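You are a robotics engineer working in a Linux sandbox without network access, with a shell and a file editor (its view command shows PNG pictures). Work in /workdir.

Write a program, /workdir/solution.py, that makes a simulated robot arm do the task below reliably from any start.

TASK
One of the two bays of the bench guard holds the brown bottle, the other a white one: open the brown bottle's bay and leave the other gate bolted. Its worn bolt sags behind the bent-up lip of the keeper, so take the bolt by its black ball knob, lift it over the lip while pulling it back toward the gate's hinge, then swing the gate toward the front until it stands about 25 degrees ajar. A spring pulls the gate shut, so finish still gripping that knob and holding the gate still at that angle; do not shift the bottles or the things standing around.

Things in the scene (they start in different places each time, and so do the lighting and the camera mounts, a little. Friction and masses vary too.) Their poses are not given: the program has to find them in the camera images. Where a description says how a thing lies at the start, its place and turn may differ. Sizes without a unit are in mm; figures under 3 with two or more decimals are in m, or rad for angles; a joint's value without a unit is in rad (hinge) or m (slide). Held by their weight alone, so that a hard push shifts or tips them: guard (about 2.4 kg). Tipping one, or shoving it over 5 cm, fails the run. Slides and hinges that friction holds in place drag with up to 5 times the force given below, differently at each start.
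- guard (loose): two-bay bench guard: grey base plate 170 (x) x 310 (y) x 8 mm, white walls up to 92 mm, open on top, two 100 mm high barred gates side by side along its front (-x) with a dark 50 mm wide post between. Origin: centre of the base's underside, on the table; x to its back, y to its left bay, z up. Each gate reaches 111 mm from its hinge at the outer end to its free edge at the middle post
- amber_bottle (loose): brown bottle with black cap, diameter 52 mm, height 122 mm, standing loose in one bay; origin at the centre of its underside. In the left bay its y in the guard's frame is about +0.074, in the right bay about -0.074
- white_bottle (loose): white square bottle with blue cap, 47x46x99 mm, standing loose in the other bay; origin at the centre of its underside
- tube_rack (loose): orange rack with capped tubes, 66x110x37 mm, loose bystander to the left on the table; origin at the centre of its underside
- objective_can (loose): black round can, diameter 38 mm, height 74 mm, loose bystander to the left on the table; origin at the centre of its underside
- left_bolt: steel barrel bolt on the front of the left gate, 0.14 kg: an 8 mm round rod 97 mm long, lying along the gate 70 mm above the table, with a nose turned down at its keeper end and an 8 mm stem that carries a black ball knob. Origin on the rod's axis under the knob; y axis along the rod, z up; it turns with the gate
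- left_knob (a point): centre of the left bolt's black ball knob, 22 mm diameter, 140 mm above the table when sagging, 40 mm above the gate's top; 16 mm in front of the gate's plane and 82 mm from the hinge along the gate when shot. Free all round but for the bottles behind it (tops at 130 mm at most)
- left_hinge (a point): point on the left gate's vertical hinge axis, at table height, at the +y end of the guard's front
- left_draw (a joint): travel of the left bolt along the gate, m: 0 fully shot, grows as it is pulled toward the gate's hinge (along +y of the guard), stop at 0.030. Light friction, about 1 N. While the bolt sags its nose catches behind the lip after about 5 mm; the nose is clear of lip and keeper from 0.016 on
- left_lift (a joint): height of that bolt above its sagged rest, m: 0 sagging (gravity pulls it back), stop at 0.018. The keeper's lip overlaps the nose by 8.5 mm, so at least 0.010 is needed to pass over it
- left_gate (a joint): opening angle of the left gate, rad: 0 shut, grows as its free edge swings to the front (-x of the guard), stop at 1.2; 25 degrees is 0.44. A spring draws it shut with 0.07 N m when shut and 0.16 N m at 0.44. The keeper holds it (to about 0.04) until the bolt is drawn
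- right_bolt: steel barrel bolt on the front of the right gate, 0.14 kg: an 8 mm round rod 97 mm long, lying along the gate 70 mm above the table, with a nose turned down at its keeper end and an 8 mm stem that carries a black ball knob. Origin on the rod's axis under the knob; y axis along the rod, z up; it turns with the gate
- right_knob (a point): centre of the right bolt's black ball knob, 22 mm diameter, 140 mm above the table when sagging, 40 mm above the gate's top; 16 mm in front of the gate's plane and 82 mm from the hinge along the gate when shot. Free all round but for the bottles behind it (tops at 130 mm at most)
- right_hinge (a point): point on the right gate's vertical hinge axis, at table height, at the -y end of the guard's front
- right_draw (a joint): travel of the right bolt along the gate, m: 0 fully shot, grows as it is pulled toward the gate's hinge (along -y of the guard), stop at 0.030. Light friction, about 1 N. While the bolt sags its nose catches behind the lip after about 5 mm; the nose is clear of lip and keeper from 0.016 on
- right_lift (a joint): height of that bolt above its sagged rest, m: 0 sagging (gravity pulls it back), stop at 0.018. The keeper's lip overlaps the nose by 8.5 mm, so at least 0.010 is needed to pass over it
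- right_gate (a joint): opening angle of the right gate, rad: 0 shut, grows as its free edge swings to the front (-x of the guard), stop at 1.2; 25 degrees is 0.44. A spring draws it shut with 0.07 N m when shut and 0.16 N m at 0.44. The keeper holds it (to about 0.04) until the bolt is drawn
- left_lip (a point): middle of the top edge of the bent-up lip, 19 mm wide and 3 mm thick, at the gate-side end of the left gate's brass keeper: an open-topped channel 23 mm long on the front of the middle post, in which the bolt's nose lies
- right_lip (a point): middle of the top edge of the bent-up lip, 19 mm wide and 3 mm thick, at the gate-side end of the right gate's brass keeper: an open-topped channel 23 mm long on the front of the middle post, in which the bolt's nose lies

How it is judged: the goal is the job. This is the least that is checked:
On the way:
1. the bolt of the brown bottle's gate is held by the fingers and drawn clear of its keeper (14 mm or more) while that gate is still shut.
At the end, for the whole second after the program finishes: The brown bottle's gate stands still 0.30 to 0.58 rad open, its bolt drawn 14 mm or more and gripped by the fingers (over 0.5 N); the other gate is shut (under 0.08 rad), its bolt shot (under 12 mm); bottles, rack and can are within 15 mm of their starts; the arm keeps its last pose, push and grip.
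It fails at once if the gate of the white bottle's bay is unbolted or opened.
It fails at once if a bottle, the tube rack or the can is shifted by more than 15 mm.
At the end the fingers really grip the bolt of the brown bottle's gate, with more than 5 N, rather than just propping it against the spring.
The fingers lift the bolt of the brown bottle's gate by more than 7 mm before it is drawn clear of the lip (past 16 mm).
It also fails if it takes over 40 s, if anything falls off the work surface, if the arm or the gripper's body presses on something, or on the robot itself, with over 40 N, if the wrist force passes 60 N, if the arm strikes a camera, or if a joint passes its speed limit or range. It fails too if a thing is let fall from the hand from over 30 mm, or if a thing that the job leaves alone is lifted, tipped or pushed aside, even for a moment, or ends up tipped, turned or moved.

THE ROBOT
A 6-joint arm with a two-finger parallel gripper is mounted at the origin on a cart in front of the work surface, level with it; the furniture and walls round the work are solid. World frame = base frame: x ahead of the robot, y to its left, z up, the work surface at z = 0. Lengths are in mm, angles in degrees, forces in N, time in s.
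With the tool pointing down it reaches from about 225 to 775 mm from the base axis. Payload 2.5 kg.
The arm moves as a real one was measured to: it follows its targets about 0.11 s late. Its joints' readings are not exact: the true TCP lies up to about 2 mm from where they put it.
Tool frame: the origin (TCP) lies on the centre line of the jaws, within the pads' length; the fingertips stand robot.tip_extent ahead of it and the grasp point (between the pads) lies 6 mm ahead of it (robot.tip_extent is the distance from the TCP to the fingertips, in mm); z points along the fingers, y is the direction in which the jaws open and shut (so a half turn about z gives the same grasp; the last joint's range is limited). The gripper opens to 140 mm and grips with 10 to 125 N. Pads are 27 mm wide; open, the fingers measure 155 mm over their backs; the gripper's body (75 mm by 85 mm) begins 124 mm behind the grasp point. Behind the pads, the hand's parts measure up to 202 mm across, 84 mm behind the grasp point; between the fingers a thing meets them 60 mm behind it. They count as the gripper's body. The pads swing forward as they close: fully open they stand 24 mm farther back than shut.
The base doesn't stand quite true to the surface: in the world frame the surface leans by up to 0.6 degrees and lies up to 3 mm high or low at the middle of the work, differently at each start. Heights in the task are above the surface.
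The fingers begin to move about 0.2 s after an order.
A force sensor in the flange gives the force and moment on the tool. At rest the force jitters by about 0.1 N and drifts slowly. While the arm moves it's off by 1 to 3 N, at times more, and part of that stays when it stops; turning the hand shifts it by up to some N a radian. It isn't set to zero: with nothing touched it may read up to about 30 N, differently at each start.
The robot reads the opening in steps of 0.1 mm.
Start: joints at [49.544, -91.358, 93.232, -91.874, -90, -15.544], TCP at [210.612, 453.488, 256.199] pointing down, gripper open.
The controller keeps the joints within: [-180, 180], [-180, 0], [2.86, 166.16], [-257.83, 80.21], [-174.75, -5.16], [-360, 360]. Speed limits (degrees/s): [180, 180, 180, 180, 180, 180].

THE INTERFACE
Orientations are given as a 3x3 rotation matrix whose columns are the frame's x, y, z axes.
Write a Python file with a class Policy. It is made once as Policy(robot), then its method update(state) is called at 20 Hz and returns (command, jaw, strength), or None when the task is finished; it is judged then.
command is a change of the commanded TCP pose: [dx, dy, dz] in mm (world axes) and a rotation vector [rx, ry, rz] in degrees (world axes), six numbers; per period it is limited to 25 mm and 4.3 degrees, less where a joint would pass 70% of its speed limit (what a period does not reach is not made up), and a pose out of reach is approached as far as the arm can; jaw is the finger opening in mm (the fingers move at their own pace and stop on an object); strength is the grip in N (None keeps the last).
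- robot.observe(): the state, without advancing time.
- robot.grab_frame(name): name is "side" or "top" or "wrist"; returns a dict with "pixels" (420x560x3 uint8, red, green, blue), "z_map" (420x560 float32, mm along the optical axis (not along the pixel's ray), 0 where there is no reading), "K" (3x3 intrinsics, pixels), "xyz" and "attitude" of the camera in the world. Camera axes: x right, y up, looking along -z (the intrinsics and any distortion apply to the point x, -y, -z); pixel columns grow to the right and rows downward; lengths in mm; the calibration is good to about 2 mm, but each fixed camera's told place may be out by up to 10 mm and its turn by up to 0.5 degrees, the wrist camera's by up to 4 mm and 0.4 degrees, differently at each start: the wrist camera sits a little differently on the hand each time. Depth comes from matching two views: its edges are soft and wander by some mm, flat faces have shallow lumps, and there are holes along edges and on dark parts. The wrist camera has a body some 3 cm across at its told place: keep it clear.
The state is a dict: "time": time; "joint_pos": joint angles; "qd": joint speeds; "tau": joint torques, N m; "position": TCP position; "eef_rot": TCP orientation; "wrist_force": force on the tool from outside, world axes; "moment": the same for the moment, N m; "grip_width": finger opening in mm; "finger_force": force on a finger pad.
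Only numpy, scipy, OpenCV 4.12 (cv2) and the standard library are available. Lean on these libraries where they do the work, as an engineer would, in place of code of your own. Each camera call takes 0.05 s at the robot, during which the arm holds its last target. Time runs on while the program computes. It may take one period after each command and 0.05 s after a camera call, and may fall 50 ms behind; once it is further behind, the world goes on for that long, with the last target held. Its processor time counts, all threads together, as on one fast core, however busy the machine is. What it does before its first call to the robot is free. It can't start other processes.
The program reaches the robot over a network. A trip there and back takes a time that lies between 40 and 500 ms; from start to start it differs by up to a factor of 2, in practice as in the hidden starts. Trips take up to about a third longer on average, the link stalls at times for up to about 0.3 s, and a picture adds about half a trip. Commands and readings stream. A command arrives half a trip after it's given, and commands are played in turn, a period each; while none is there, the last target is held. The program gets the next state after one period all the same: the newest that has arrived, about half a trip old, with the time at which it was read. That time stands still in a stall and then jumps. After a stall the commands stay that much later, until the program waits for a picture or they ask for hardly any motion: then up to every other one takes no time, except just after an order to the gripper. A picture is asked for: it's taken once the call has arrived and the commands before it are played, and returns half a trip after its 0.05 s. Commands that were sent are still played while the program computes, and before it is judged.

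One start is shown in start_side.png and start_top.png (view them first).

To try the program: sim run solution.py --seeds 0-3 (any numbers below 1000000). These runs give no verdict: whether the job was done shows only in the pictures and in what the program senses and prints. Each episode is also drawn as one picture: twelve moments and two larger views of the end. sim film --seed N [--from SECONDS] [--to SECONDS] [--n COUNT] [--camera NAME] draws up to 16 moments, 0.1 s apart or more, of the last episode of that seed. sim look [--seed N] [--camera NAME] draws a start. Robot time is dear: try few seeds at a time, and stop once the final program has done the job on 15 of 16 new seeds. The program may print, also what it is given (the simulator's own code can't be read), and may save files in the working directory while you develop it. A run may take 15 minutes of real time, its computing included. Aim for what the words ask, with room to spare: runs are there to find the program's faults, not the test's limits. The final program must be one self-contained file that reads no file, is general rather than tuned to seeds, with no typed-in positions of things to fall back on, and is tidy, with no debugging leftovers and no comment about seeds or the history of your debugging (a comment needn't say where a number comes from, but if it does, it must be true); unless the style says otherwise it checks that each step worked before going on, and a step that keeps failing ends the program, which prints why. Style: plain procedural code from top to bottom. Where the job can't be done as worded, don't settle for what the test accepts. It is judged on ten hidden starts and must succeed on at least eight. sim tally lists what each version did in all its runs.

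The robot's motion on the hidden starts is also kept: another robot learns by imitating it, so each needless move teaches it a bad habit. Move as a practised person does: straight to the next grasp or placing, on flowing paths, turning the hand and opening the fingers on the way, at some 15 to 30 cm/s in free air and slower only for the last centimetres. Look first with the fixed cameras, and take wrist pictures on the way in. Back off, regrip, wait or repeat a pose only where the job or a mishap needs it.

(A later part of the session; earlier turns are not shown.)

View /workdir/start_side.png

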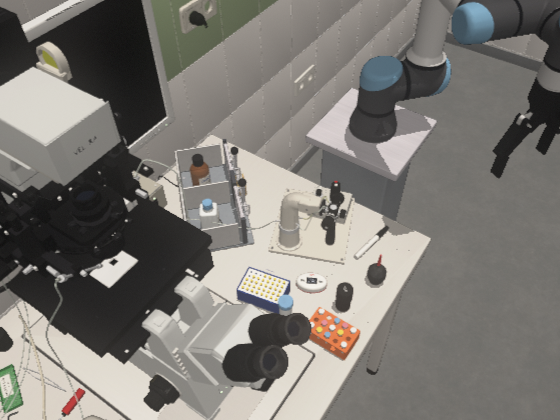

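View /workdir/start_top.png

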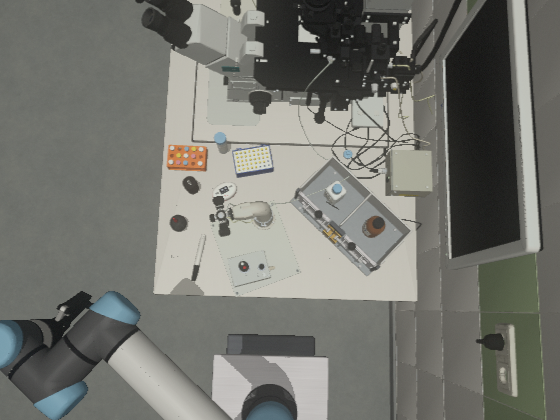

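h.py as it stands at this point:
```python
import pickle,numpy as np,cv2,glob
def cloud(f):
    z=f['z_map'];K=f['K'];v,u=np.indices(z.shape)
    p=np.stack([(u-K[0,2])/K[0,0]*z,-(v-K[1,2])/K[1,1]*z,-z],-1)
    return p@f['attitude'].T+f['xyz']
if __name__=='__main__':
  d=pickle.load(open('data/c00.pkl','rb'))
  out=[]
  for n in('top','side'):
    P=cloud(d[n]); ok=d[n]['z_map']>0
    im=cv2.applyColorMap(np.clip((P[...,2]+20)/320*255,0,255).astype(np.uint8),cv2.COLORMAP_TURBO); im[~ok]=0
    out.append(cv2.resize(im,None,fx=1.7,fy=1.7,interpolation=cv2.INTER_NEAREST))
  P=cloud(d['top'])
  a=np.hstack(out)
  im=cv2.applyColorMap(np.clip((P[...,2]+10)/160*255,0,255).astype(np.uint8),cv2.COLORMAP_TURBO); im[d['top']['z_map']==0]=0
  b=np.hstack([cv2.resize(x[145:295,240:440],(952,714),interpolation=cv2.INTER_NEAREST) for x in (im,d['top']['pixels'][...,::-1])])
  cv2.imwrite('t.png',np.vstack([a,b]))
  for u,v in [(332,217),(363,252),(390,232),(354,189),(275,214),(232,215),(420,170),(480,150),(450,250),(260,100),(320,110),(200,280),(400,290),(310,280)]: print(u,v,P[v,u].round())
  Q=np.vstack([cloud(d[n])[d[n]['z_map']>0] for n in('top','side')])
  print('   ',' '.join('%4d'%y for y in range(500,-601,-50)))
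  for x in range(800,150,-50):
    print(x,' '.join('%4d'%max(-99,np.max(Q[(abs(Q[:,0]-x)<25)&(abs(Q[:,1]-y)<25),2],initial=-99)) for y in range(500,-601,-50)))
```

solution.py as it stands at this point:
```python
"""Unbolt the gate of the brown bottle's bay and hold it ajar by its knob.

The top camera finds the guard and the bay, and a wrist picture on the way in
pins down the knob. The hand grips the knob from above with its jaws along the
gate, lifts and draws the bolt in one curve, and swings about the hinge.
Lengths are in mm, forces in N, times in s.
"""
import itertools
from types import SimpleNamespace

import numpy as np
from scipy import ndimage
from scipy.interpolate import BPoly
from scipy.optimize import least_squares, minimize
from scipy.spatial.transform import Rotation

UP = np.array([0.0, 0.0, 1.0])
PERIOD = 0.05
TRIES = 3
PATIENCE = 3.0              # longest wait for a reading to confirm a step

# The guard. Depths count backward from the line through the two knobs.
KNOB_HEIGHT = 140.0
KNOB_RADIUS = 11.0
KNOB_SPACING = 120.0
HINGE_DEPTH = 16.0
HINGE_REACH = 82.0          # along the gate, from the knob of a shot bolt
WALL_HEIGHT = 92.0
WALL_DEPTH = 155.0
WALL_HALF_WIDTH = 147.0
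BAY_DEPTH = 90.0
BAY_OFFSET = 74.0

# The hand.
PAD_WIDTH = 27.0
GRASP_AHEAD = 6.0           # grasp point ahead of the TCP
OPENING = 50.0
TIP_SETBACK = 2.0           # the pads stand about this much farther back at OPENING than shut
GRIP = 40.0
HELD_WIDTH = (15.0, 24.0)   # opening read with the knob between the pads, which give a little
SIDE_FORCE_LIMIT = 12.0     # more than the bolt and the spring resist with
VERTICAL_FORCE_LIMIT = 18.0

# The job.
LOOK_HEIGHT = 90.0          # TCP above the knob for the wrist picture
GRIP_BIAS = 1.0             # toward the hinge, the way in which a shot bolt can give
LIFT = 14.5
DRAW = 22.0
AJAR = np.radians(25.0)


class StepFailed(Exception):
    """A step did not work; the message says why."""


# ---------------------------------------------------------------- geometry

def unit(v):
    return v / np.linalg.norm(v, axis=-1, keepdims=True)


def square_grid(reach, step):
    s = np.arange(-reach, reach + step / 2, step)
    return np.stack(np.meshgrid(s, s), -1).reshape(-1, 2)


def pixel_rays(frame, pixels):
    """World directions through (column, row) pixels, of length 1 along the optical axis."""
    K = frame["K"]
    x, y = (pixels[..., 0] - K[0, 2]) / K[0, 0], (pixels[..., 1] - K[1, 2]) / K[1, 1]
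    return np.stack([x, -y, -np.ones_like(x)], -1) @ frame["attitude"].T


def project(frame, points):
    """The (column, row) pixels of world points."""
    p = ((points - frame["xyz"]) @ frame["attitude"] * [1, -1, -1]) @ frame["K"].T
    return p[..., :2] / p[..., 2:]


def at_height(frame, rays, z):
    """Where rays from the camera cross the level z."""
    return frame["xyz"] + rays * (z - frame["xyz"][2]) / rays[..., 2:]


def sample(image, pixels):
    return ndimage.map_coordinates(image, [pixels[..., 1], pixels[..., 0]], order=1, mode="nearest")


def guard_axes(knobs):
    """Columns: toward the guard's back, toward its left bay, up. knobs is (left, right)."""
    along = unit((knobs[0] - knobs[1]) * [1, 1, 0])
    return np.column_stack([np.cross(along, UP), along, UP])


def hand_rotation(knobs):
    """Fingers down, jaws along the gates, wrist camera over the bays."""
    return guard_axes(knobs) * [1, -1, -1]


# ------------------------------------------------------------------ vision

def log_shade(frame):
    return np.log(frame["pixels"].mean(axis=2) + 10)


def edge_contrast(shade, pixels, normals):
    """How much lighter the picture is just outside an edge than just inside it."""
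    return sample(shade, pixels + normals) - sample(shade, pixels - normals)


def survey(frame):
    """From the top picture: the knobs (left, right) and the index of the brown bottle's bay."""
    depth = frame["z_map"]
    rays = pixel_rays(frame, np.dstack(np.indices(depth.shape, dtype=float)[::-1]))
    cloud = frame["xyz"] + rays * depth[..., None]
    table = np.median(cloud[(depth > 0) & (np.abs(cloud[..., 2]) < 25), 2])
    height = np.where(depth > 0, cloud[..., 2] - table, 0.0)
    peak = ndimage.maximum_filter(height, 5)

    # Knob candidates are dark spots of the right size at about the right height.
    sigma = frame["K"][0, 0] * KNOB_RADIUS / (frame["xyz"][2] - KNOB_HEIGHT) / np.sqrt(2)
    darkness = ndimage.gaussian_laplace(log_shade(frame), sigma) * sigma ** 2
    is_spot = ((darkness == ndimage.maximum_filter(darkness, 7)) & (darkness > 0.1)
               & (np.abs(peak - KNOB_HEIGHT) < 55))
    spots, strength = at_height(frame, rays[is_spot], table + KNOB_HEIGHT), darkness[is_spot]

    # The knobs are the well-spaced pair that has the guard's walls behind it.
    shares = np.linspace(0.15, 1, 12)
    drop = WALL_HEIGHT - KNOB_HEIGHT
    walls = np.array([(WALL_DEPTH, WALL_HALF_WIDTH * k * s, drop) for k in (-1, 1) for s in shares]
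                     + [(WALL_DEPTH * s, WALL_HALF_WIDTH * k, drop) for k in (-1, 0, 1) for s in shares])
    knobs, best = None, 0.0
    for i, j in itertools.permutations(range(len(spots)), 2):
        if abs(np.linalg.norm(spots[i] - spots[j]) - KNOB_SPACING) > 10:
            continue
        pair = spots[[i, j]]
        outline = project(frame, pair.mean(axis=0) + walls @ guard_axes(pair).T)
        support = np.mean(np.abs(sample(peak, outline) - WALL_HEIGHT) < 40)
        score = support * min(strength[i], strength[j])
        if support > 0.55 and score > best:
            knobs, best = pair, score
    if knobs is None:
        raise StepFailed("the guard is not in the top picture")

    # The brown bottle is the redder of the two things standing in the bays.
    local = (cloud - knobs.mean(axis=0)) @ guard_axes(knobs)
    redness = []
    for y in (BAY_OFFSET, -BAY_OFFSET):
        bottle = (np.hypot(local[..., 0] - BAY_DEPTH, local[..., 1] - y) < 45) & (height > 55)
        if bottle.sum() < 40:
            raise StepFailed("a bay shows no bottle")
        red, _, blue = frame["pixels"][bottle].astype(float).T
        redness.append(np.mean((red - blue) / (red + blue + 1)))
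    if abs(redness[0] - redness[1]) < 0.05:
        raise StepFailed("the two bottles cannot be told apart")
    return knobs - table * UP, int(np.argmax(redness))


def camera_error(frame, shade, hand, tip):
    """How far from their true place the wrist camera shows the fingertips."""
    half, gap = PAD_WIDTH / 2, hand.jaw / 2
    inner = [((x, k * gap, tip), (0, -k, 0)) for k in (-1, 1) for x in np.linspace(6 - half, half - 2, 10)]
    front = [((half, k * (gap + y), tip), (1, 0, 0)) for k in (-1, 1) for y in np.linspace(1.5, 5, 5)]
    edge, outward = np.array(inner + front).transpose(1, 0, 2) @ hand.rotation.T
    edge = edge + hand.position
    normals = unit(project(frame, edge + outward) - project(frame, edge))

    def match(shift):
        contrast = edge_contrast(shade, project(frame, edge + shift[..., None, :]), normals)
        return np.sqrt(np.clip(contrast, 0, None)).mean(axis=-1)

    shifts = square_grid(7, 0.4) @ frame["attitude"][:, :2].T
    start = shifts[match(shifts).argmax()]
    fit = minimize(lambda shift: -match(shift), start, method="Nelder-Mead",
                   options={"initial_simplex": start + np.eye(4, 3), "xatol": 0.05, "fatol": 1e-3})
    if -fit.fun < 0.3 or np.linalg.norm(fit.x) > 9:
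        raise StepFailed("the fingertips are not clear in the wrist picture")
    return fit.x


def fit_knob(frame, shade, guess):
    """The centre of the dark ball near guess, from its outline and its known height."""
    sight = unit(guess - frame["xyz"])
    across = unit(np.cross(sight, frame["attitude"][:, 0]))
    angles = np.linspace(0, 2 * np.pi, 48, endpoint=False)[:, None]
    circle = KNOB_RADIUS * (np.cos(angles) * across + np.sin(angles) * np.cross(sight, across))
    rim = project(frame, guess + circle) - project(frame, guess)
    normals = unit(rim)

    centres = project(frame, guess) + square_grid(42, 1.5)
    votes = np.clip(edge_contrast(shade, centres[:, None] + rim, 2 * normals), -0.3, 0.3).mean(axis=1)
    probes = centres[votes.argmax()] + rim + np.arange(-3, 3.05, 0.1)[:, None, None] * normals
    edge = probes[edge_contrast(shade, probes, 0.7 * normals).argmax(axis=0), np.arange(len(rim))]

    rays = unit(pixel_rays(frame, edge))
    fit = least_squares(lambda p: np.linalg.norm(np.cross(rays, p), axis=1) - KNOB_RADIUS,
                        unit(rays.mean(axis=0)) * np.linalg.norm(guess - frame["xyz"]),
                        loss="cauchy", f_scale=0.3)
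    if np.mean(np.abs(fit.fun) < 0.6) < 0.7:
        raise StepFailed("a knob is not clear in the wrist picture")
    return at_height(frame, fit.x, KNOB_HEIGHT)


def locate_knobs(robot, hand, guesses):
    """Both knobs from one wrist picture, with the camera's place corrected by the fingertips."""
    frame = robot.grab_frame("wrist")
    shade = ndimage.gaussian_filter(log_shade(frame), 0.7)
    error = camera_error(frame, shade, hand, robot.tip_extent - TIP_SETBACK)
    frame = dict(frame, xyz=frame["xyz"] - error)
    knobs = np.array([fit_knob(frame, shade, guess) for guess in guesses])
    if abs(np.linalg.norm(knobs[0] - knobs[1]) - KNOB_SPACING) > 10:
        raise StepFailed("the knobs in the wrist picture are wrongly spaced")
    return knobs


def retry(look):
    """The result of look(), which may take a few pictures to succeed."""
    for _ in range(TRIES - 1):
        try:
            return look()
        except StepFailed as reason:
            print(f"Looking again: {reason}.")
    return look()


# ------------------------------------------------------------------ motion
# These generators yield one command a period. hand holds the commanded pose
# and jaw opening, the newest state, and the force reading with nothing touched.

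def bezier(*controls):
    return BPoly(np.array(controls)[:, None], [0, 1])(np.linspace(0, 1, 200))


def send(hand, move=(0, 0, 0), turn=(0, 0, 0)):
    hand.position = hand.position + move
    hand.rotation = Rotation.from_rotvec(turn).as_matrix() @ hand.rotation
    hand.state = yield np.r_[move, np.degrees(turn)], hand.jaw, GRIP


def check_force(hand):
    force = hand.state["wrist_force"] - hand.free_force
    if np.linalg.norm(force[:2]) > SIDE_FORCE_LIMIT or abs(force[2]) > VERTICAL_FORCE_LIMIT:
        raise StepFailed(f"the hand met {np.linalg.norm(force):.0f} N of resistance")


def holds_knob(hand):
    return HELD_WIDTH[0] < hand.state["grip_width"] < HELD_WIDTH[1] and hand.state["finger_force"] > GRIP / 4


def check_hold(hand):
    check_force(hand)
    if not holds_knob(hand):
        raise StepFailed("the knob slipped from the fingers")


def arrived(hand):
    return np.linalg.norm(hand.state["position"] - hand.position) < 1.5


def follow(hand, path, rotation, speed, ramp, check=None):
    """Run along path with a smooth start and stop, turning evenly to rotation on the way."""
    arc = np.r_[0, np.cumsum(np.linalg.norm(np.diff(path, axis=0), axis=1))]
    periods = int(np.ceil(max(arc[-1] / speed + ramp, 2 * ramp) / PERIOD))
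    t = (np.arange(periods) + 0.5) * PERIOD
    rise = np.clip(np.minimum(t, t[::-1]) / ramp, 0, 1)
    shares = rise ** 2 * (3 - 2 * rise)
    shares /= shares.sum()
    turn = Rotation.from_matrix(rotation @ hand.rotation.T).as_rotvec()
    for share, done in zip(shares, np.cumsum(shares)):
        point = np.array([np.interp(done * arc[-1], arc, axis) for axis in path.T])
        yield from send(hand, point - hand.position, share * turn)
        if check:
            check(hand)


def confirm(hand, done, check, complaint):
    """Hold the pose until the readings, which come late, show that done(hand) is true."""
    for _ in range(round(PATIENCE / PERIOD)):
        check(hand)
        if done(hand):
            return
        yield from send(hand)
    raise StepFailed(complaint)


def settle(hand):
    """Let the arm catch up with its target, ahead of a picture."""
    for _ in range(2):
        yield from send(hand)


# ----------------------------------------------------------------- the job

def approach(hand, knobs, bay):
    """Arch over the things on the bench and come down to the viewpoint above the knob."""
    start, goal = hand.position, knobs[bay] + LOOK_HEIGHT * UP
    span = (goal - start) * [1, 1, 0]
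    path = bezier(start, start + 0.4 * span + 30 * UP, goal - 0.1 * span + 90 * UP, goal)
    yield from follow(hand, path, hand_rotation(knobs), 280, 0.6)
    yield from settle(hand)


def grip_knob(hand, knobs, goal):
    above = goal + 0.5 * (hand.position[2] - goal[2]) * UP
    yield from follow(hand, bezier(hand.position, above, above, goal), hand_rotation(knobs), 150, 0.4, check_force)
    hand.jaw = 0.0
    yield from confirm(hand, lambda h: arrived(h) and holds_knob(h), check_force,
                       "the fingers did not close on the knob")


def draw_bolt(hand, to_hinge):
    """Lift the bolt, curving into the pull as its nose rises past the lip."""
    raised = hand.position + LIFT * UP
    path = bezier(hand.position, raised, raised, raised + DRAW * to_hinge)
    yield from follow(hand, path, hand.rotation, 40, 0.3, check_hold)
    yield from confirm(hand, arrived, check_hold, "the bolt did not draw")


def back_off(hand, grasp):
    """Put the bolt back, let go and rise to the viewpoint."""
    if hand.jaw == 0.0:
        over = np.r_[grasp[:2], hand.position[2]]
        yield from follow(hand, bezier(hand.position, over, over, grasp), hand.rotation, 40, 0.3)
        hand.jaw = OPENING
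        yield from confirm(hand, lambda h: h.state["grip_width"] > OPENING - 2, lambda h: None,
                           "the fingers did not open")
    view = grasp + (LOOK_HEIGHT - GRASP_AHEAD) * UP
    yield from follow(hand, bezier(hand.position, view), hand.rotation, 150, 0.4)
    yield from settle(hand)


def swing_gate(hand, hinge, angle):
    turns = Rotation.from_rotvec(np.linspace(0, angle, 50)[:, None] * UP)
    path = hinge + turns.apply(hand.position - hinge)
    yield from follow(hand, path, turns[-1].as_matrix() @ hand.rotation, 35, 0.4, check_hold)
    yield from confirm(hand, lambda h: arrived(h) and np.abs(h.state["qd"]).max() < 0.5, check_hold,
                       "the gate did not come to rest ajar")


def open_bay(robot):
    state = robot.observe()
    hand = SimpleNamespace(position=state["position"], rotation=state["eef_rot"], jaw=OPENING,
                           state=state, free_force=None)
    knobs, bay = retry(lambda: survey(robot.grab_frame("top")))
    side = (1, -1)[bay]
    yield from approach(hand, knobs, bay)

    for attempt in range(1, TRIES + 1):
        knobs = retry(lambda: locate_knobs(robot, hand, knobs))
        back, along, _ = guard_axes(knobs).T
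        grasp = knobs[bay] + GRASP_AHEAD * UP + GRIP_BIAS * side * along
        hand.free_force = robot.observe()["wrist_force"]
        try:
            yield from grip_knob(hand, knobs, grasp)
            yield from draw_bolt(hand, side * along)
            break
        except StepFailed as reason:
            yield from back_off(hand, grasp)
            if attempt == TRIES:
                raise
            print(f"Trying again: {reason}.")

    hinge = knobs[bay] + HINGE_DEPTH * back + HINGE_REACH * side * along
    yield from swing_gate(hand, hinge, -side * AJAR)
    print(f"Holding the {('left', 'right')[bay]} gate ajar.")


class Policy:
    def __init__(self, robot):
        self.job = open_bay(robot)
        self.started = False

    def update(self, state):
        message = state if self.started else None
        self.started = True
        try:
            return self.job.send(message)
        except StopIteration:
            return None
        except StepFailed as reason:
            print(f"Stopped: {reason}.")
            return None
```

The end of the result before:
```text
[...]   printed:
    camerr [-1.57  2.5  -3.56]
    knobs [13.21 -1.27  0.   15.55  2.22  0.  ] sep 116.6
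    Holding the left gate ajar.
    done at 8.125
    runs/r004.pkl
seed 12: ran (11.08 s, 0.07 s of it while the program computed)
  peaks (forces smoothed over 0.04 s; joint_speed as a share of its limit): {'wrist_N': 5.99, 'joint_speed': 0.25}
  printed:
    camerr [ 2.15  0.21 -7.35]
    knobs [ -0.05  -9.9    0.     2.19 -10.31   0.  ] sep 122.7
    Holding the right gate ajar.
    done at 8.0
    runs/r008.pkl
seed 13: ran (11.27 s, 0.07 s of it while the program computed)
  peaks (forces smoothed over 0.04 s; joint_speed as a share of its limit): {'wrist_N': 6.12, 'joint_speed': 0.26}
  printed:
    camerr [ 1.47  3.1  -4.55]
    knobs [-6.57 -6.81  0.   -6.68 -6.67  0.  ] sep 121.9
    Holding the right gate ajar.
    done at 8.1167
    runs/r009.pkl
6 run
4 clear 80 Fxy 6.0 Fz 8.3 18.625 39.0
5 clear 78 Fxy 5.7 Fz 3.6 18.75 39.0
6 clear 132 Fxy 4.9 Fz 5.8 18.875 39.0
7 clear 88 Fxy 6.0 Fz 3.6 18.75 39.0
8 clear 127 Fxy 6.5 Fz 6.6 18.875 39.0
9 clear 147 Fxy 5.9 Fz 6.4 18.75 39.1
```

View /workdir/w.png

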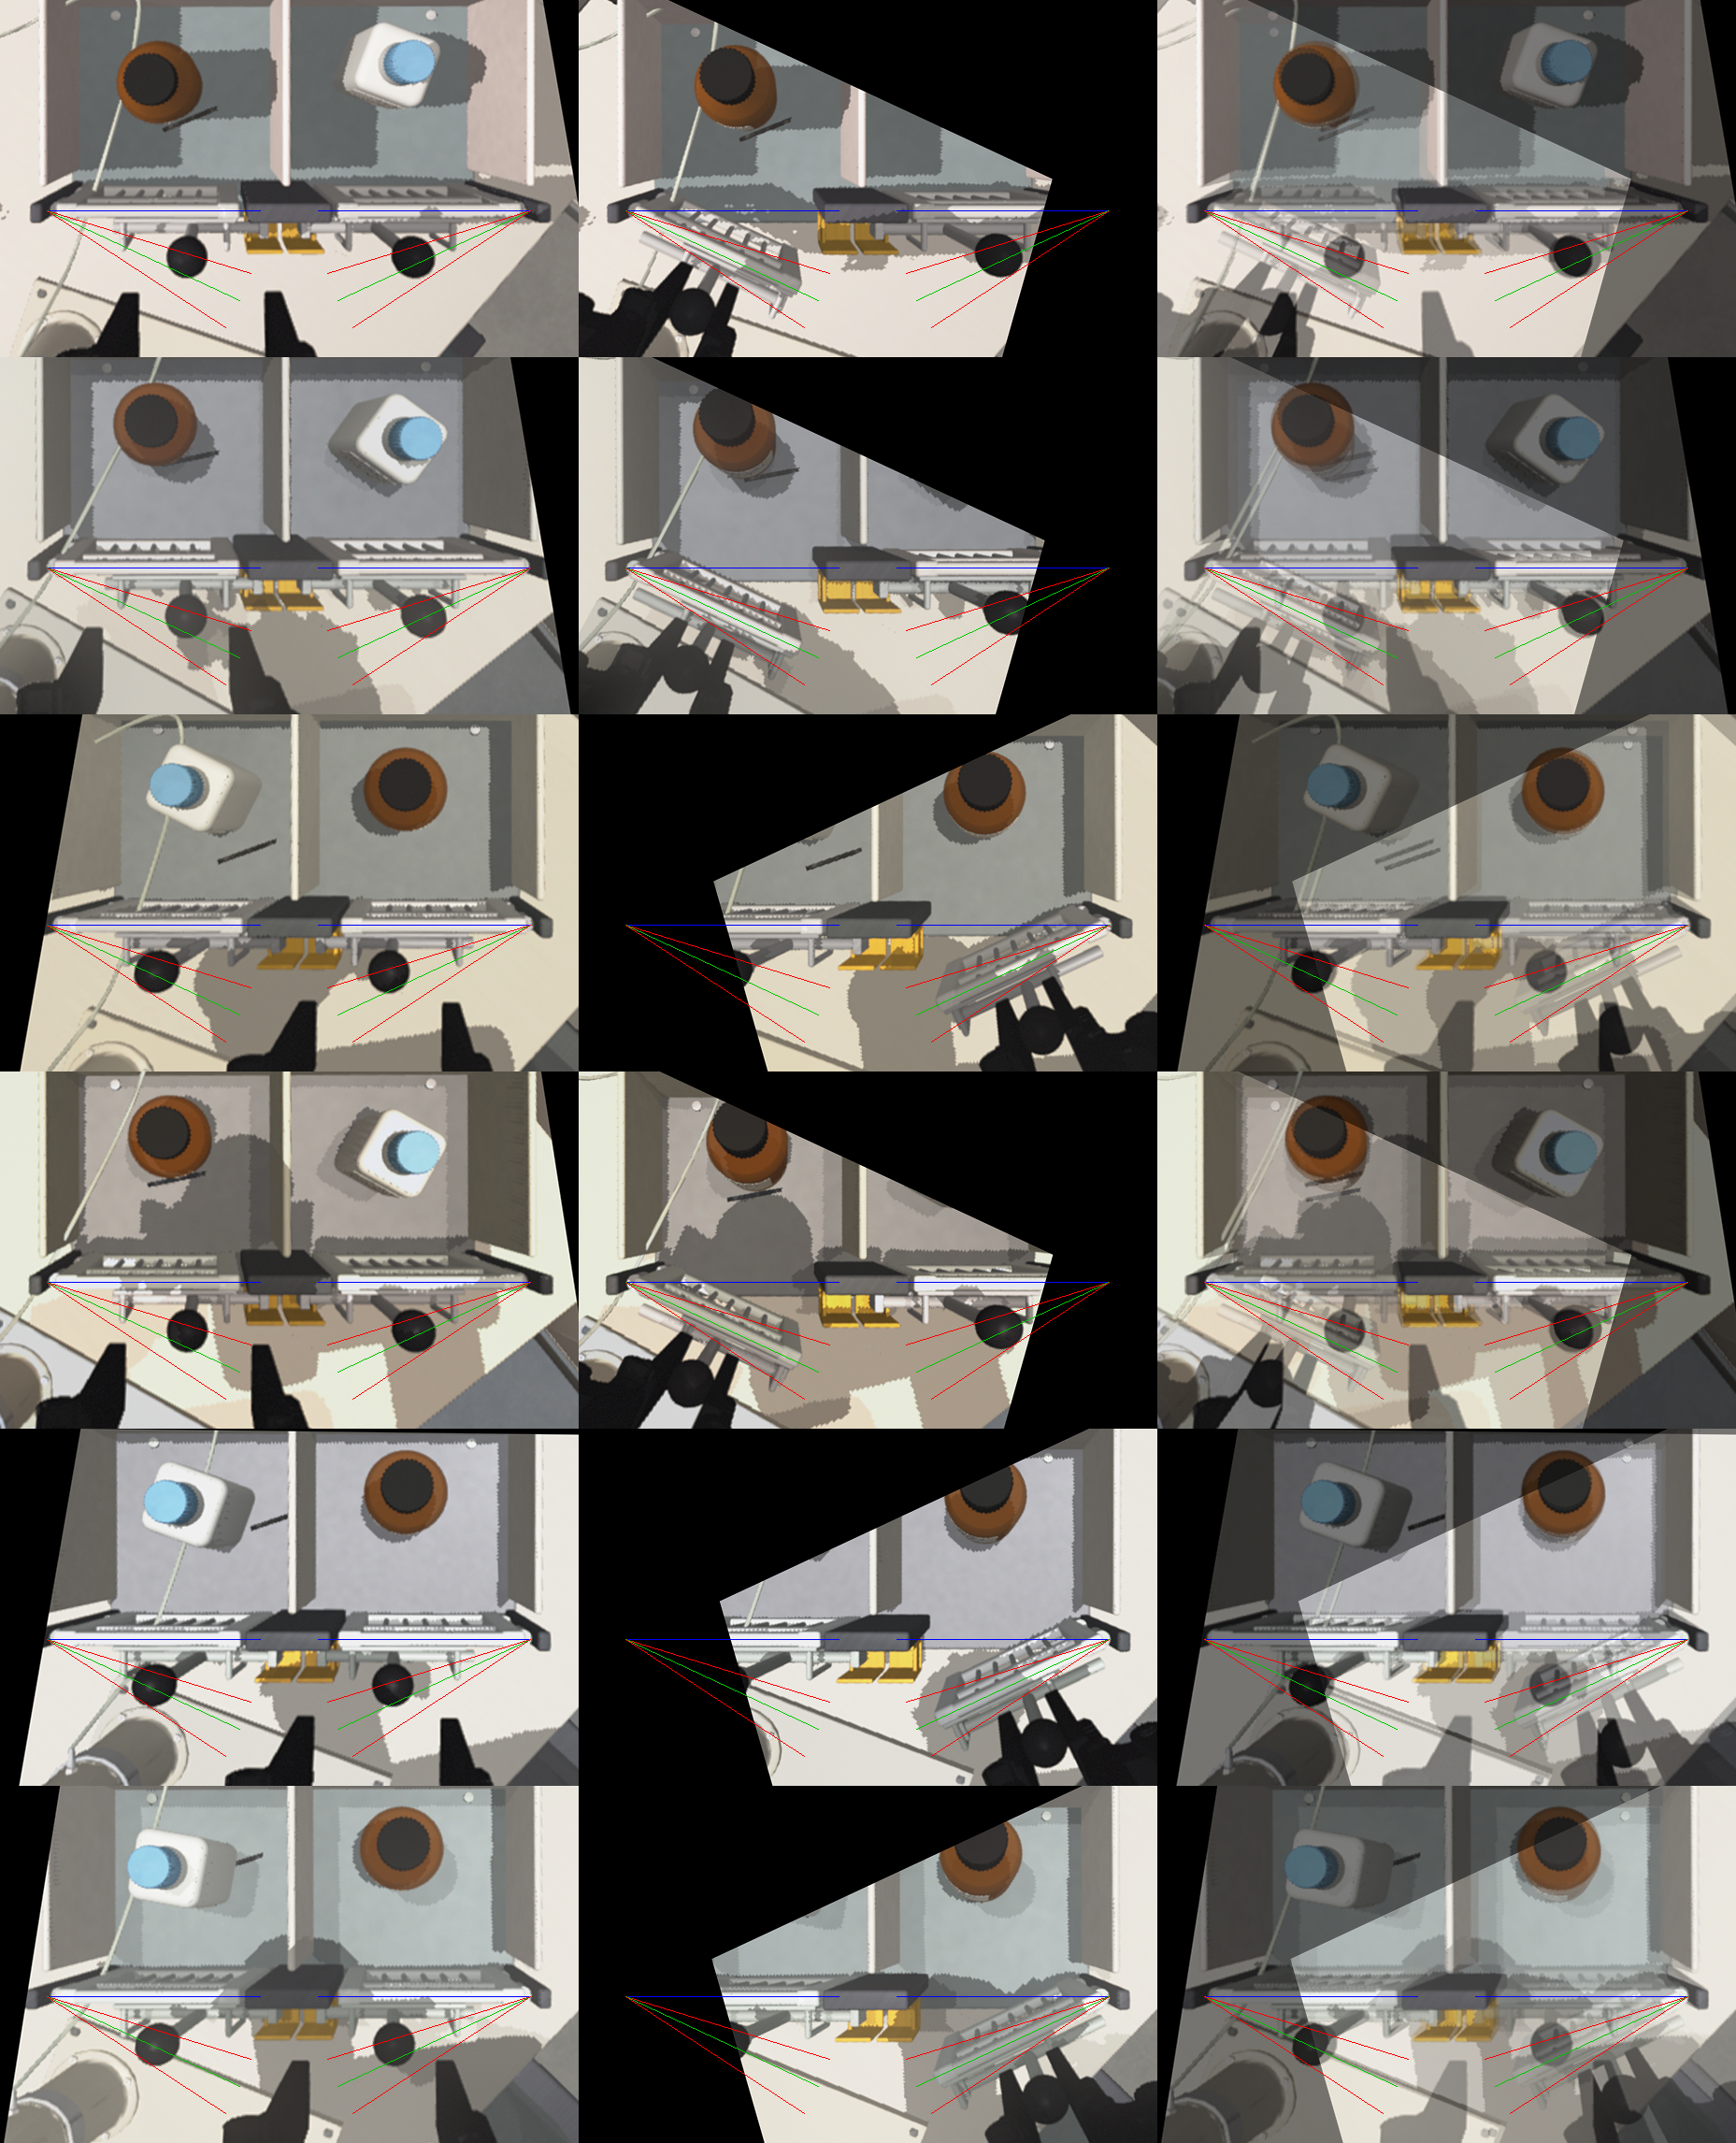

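```bash
cd /workdir; cat > z.py <<'E'
import pickle,numpy as np,glob
from solution import *
from h import cloud
np.set_printoptions(precision=1,suppress=True,linewidth=160)
for r in range(2,10):
    d=pickle.load(open('runs/r%03d.pkl'%r,'rb'));n,f,st,i=d['frames'][1];K=d['knobs'][0];e=st['eef_rot']@d['err'][0]
    cam=f['xyz']-e; zsep=cam[2]-(cam[2]-140)*120/np.linalg.norm(K[0]-K[1])
    P=cloud(f)-e;ok=f['z_map']>0;L=(P-K.mean(0)*[1,1,0])@guard_axes(K)
    fl=ok&(L[...,0]>30)&(L[...,0]<130)&(abs(L[...,1])<130)&(L[...,2]<30)
    zk=[]
    for k in K:
        u,v=project(dict(f,xyz=cam),k).round().astype(int);w=P[v-5:v+6,u-5:u+6][ok[v-5:v+6,u-5:u+6]];zk.append(np.median(w[:,2])-10 if len(w) else np.nan)
    sh=ndimage.gaussian_filter(np.sqrt(f['pixels'].mean(2)+0)/3,.7)
    H=SimpleNamespace(position=st['position'],rotation=st['eef_rot'],jaw=50)
    e2=camera_error(f,ndimage.gaussian_filter(f['pixels'].mean(2)/60,.7),H,23)
    print(r,'err',d['err'][0],'linear',st['eef_rot'].T@e2,'| corrected: zsep %.1f floor+132 %.1f'%(zsep,np.median(P[fl,2])+132),np.array(zk),'| raw zsep %.1f floor %.1f'%(zsep+e[2],np.median(P[fl,2])+132+e[2]))
E
python z.py
```

```text
2 err [ 4.1  1.8 -3.1] linear [ 4.1  1.8 -1.5] | corrected: zsep 135.1 floor+132 133.0 [133.5 132.6] | raw zsep 138.2 floor 136.2
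3 err [ 1.4  0.7 -0.1] linear [1.2 0.7 0.5] | corrected: zsep 146.9 floor+132 143.3 [141.8 143.1] | raw zsep 147.1 floor 143.5
4 err [-1.6  2.5 -3.6] linear [-2.2  2.5 -1.6] | corrected: zsep 131.6 floor+132 134.4 [133.7 133.4] | raw zsep 135.2 floor 137.9
5 err [ 1.7  2.5 -4. ] linear [ 1.6  2.4 -3.3] | corrected: zsep 145.5 floor+132 138.9 [137.7 138.1] | raw zsep 149.5 floor 142.9
6 err [-1.1 -2.  -2.6] linear [-1.2 -1.9 -0.8] | corrected: zsep 139.0 floor+132 135.9 [135.9 136.7] | raw zsep 141.7 floor 138.6
7 err [ 0.1 -0.3 -6. ] linear [-0.2 -0.4 -3.8] | corrected: zsep 131.9 floor+132 137.0 [136.7 136.4] | raw zsep 137.8 floor 143.0
8 err [ 2.2  0.2 -7.3] linear [ 2.3  0.2 -6.3] | corrected: zsep 146.3 floor+132 139.4 [138.1 138.4] | raw zsep 153.6 floor 146.8
9 err [ 1.5  3.1 -4.5] linear [ 1.3  3.1 -4. ] | corrected: zsep 144.5 floor+132 139.6 [138.3 139.4] | raw zsep 149.0 floor 144.2
```

```bash
cd /workdir; sed -i 's/np.linalg.norm(fit.x) > 9:/np.linalg.norm(fit.x) > 14:/' solution.py
python - <<'E'
import pickle,glob,numpy as np,types
s=open('solution.py').read()
s=s.replace("            knobs, best = pair, score\n","            knobs, best = pair, score; S=(round(support,2),round(min(strength[i],strength[j]),2))\n")
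s=s.replace("    if abs(redness[0]","    print('top',S,np.round(redness,2))\n    if abs(redness[0]")
s=s.replace("    if -fit.fun","    print('  finger %.2f'%-fit.fun,end=' ')\n    if -fit.fun")
s=s.replace("    if np.mean(np.abs(fit.fun)","    print('knob %.2f vote %.2f'%(np.mean(np.abs(fit.fun)<.6),votes.max()),end=' ')\n    if np.mean(np.abs(fit.fun)")
g={};exec(s,g)
for f in sorted(glob.glob('data/*')): g['survey'](pickle.load(open(f,'rb'))['top'])
for r in range(2,10):
    F=pickle.load(open('runs/r%03d.pkl'%r,'rb'))['frames'];k,b=g['survey'](F[0][1]);st=F[1][2]
    g['locate_knobs'](types.SimpleNamespace(grab_frame=lambda n:F[1][1],tip_extent=25),types.SimpleNamespace(position=st['position'],rotation=st['eef_rot'],jaw=50),k);print()
E
```

```text
top (np.float64(0.97), np.float64(0.93)) [-0.05  0.28]
top (np.float64(0.83), np.float64(0.82)) [-0.04  0.33]
top (np.float64(0.95), np.float64(0.75)) [-0.05  0.29]
top (np.float64(0.87), np.float64(0.89)) [-0.02  0.31]
top (np.float64(0.95), np.float64(0.86)) [-0.05  0.31]
top (np.float64(0.83), np.float64(0.83)) [ 0.33 -0.04]
top (np.float64(0.95), np.float64(0.49)) [ 0.12 -0.04]
top (np.float64(0.8), np.float64(0.82)) [-0.05  0.33]
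top (np.float64(0.83), np.float64(0.83)) [ 0.33 -0.04]
  finger 1.12 knob 1.00 vote 0.30 knob 1.00 vote 0.30 
top (np.float64(0.95), np.float64(0.86)) [-0.05  0.31]
  finger 0.87 knob 0.98 vote 0.30 knob 1.00 vote 0.30 
top (np.float64(0.88), np.float64(0.83)) [ 0.32 -0.04]
  finger 1.17 knob 1.00 vote 0.30 knob 1.00 vote 0.30 
top (np.float64(0.9), np.float64(0.89)) [ 0.28 -0.04]
  finger 0.78 knob 1.00 vote 0.30 knob 1.00 vote 0.30 
top (np.float64(0.82), np.float64(0.53)) [-0.02  0.24]
  finger 1.09 knob 1.00 vote 0.30 knob 1.00 vote 0.30 
top (np.float64(0.92), np.float64(0.86)) [ 0.33 -0.02]
  finger 1.14 knob 1.00 vote 0.30 knob 1.00 vote 0.30 
top (np.float64(0.97), np.float64(0.95)) [-0.04  0.28]
  finger 1.14 knob 1.00 vote 0.30 knob 1.00 vote 0.30 
top (np.float64(0.95), np.float64(0.47)) [-0.04  0.16]
  finger 0.82 knob 1.00 vote 0.30 knob 1.00 vote 0.30
```

```bash
cd /workdir; sed -i 's/votes = np.clip(edge_contrast(shade, centres\[:, None\] + rim, 2 \* normals), -0.3, 0.3).mean(axis=1)/votes = np.tanh(2 * edge_contrast(shade, centres[:, None] + rim, 2 * normals)).mean(axis=1)/' solution.py; grep -n "votes =" solution.py
python - <<'E'
import pickle,numpy as np,types
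from solution import *
for r in range(2,10):
    d=pickle.load(open('runs/r%03d.pkl'%r,'rb'));F=d['frames'];k,b=survey(F[0][1]);st=F[1][2]
    print(abs(locate_knobs(types.SimpleNamespace(grab_frame=lambda n:F[1][1],tip_extent=25),types.SimpleNamespace(position=st['position'],rotation=st['eef_rot'],jaw=50),k)-d['knobs'][0]).max().round(2),end=' ')
E
sim run solution.py --seeds 100-107 | grep -v printed
```

```text
191:    votes = np.tanh(2 * edge_contrast(shade, centres[:, None] + rim, 2 * normals)).mean(axis=1)
0.06 0.03 0.08 0.09 0.11 0.1 0.05 0.09 seed 100: ran (9.27 s, 0.07 s of it while the program computed)
  peaks (forces smoothed over 0.04 s; joint_speed as a share of its limit): {'wrist_N': 5.27, 'joint_speed': 0.23}
    Holding the left gate ajar.
seed 101: ran (9.61 s, 0.2 s of it while the program computed)
  peaks (forces smoothed over 0.04 s; joint_speed as a share of its limit): {'wrist_N': 4.29, 'joint_speed': 0.26}
    Holding the right gate ajar.
seed 102: ran (9.47 s, 0.22 s of it while the program computed)
  peaks (forces smoothed over 0.04 s; joint_speed as a share of its limit): {'wrist_N': 5.49, 'joint_speed': 0.27}
    Holding the right gate ajar.
seed 103: ran (9.32 s, 0.08 s of it while the program computed)
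  peaks (forces smoothed over 0.04 s; joint_speed as a share of its limit): {'wrist_N': 5.07, 'joint_speed': 0.23}
    Holding the left gate ajar.
seed 104: ran (9.21 s)
  peaks (forces smoothed over 0.04 s; joint_speed as a share of its limit): {'wrist_N': 5.17, 'joint_speed': 0.22}
    Holding the left gate ajar.
seed 105: ran (9.23 s, 0.09 s of it while the program computed)
  peaks (forces smoothed over 0.04 s; joint_speed as a share of its limit): {'wrist_N': 5.06, 'joint_speed': 0.26}
    Holding the right gate ajar.
seed 106: ran (9.62 s, 0.11 s of it while the program computed)
  peaks (forces smoothed over 0.04 s; joint_speed as a share of its limit): {'wrist_N': 4.46, 'joint_speed': 0.23}
    Holding the left gate ajar.
seed 107: ran (9.47 s, 0.15 s of it while the program computed)
  peaks (forces smoothed over 0.04 s; joint_speed as a share of its limit): {'wrist_N': 4.7, 'joint_speed': 0.28}
    Holding the right gate ajar.
seed 100 drawn, picture: /workdir/pics/film_30_100.png
seed 101 drawn, picture: /workdir/pics/film_30_101.png
seed 102 drawn, picture: /workdir/pics/film_30_102.png
seed 103 drawn, picture: /workdir/pics/film_30_103.png
seed 104 drawn, picture: /workdir/pics/film_30_104.png
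seed 105 drawn, picture: /workdir/pics/film_30_105.png
seed 106 drawn, picture: /workdir/pics/film_30_106.png
seed 107 drawn, picture: /workdir/pics/film_30_107.png
8 run
```

```bash
cd /workdir; sim run solution.py --seeds 108-115 | grep -vE "printed|drawn"; python - <<'E'
import glob,cv2,numpy as np
ims=[]
for s in range(100,116):
    im=cv2.imread(glob.glob('pics/film_*_%d.png'%s)[0])[675:,:600];im=cv2.resize(im,(480,360),interpolation=cv2.INTER_AREA)
    cv2.putText(im,str(s),(5,350),0,.8,(0,0,255),2);ims.append(im)
cv2.imwrite('w.png',np.vstack([np.hstack(ims[i:i+4]) for i in range(0,16,4)]))
E
sim tally
```

View /workdir/w.png

```text
seed 108: ran (9.28 s, 0.13 s of it while the program computed)
  peaks (forces smoothed over 0.04 s; joint_speed as a share of its limit): {'wrist_N': 3.73, 'joint_speed': 0.28}
    Holding the right gate ajar.
seed 109: ran (9.82 s, 0.33 s of it while the program computed)
  peaks (forces smoothed over 0.04 s; joint_speed as a share of its limit): {'wrist_N': 4.91, 'joint_speed': 0.23}
    Holding the left gate ajar.
seed 110: ran (9.27 s, 0.17 s of it while the program computed)
  peaks (forces smoothed over 0.04 s; joint_speed as a share of its limit): {'wrist_N': 5.22, 'joint_speed': 0.23}
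    Holding the left gate ajar.
seed 111: ran (9.32 s, 0.24 s of it while the program computed)
  peaks (forces smoothed over 0.04 s; joint_speed as a share of its limit): {'wrist_N': 5.47, 'joint_speed': 0.23}
    Holding the left gate ajar.
seed 112: ran (9.3 s, 0.07 s of it while the program computed)
  peaks (forces smoothed over 0.04 s; joint_speed as a share of its limit): {'wrist_N': 3.92, 'joint_speed': 0.22}
    Holding the left gate ajar.
seed 113: ran (9.31 s)
  peaks (forces smoothed over 0.04 s; joint_speed as a share of its limit): {'wrist_N': 6.1, 'joint_speed': 0.27}
    Holding the right gate ajar.
seed 114: ran (9.02 s, 0.07 s of it while the program computed)
  peaks (forces smoothed over 0.04 s; joint_speed as a share of its limit): {'wrist_N': 4.66, 'joint_speed': 0.25}
    Holding the left gate ajar.
seed 115: ran (9.3 s)
  peaks (forces smoothed over 0.04 s; joint_speed as a share of its limit): {'wrist_N': 6.27, 'joint_speed': 0.27}
    Holding the right gate ajar.
8 run
version 1, cap.py: 8 runs, on seeds 0-7; peak wrist force 0 N, highest fall 0 mm, largest shift of a thing to be left alone 0 mm
version 2, dev1.py: 4 runs, on seeds 3-6; peak wrist force 3 N, highest fall 0 mm, largest shift of a thing to be left alone 0 mm
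version 3, dev.py: 2 runs, on seeds 4-5; peak wrist force 4 N, highest fall 0 mm, largest shift of a thing to be left alone 0 mm
version 4, dev.py: 2 runs, on seeds 4-5; peak wrist force 5 N, highest fall 0 mm, largest shift of a thing to be left alone 0 mm
version 5, dev.py: 6 runs, on seeds 8-13; peak wrist force 6 N, highest fall 0 mm, largest shift of a thing to be left alone 0 mm
version 6, solution.py as it stands: 16 runs, on seeds 100-115; peak wrist force 6 N, highest fall 0 mm, largest shift of a thing to be left alone 0 mm
```

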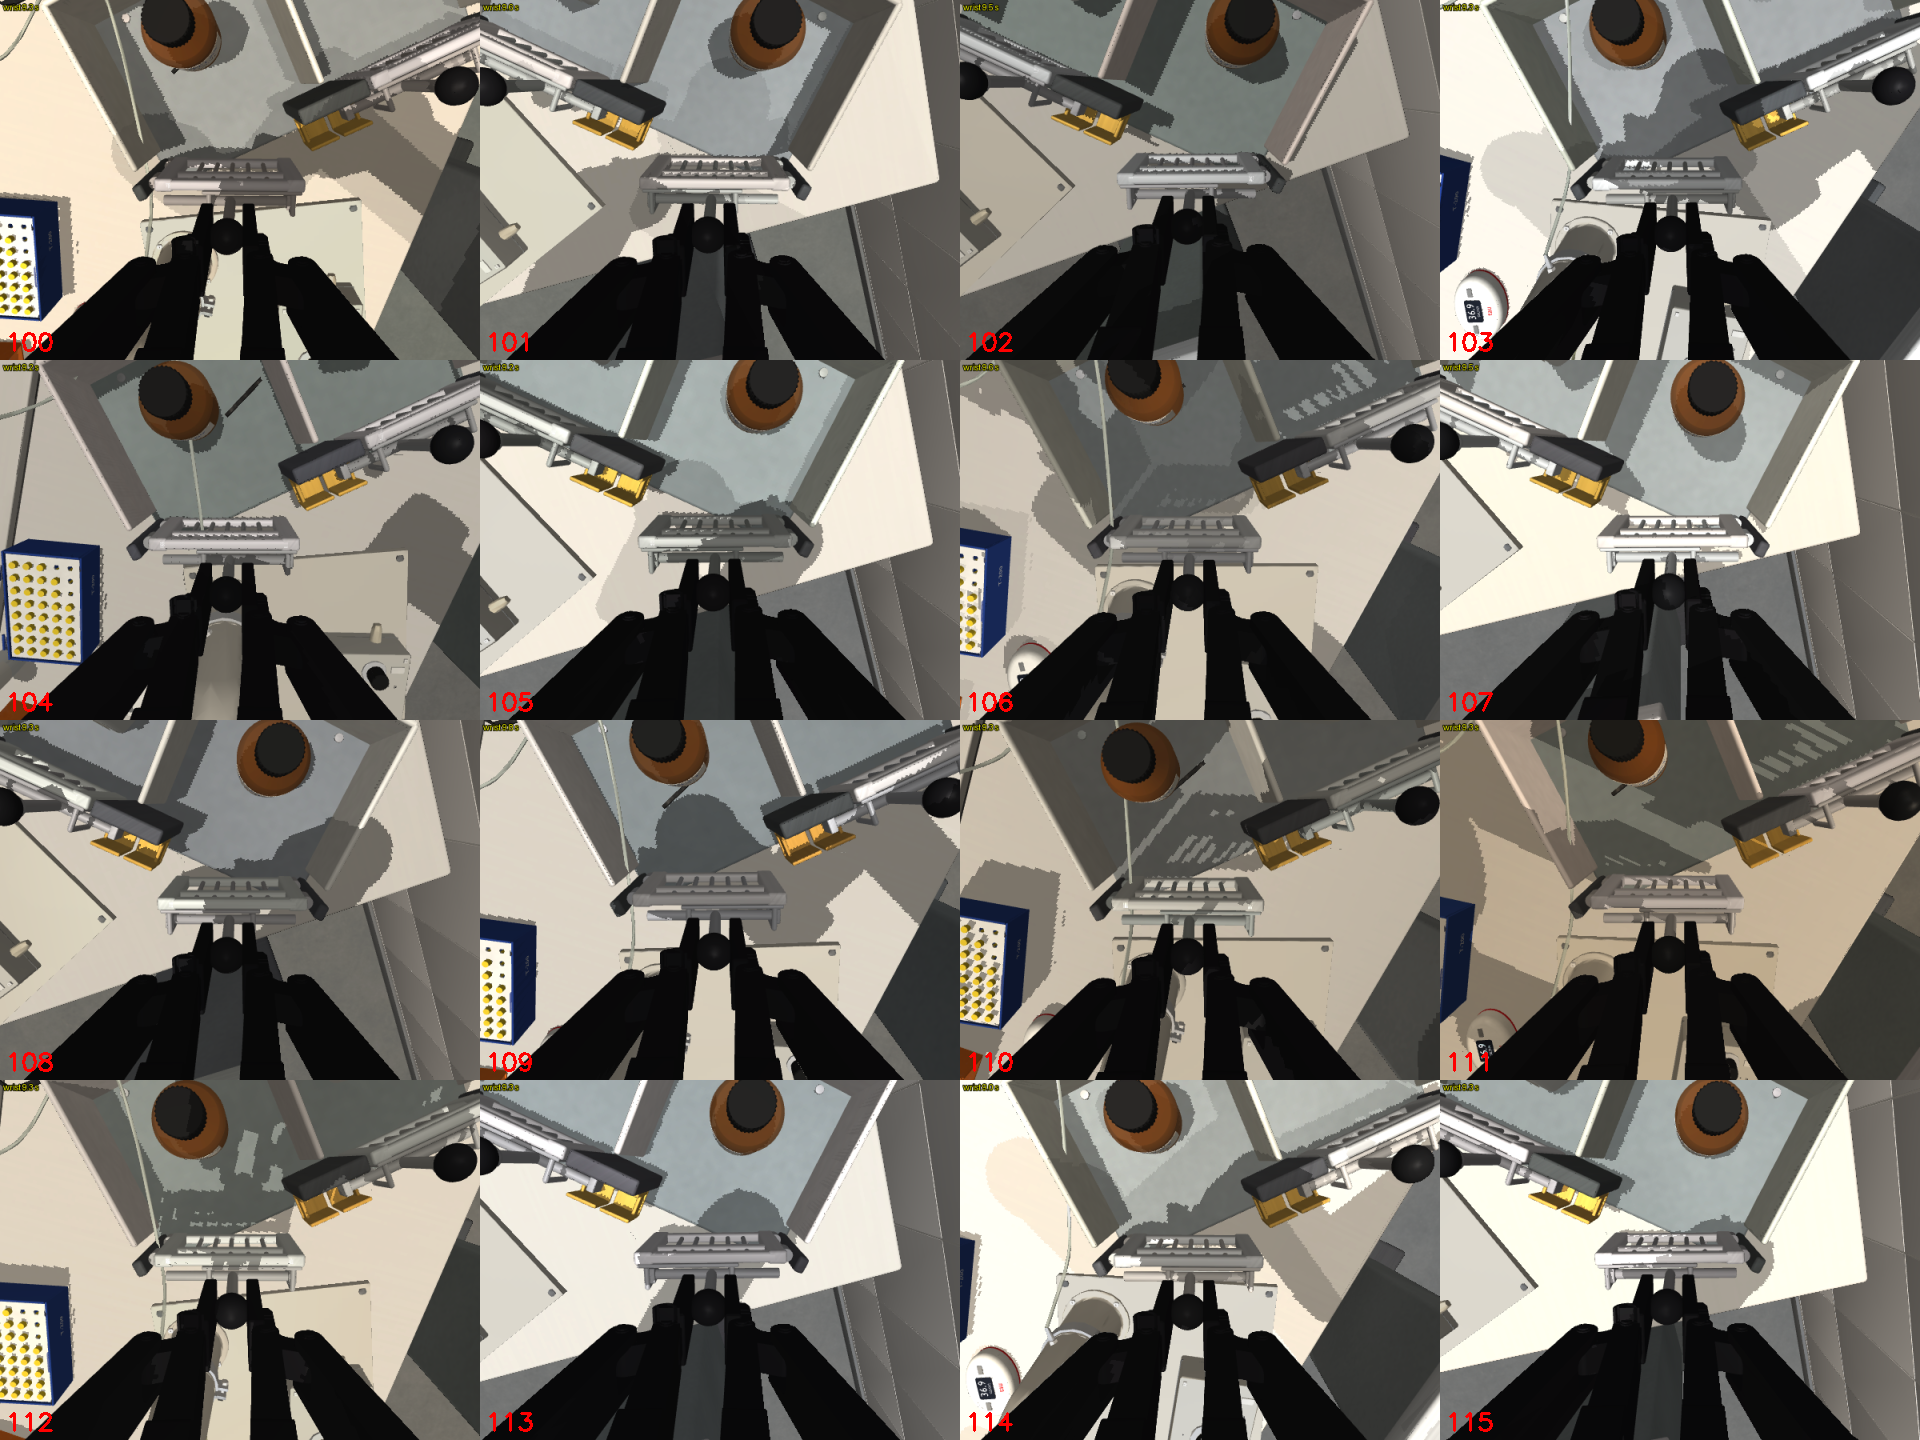

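```bash
cd /workdir; rm -rf cap.py v.py h.py p.py top.py wr.py dev.py dev1.py tail.py lg.py ev.py z.py s.png t.png w.png data wd runs __pycache__; ls; grep -nE "print|open\(|seed|^import|^from" solution.py
```

```text
pics
solution.py
start_side.png
start_top.png
8:import itertools
9:from types import SimpleNamespace
11:import numpy as np
12:from scipy import ndimage
13:from scipy.interpolate import BPoly
14:from scipy.optimize import least_squares, minimize
15:from scipy.spatial.transform import Rotation
222:            print(f"Looking again: {reason}.")
361:            print(f"Trying again: {reason}.")
365:    print(f"Holding the {('left', 'right')[bay]} gate ajar.")
381:            print(f"Stopped: {reason}.")
```

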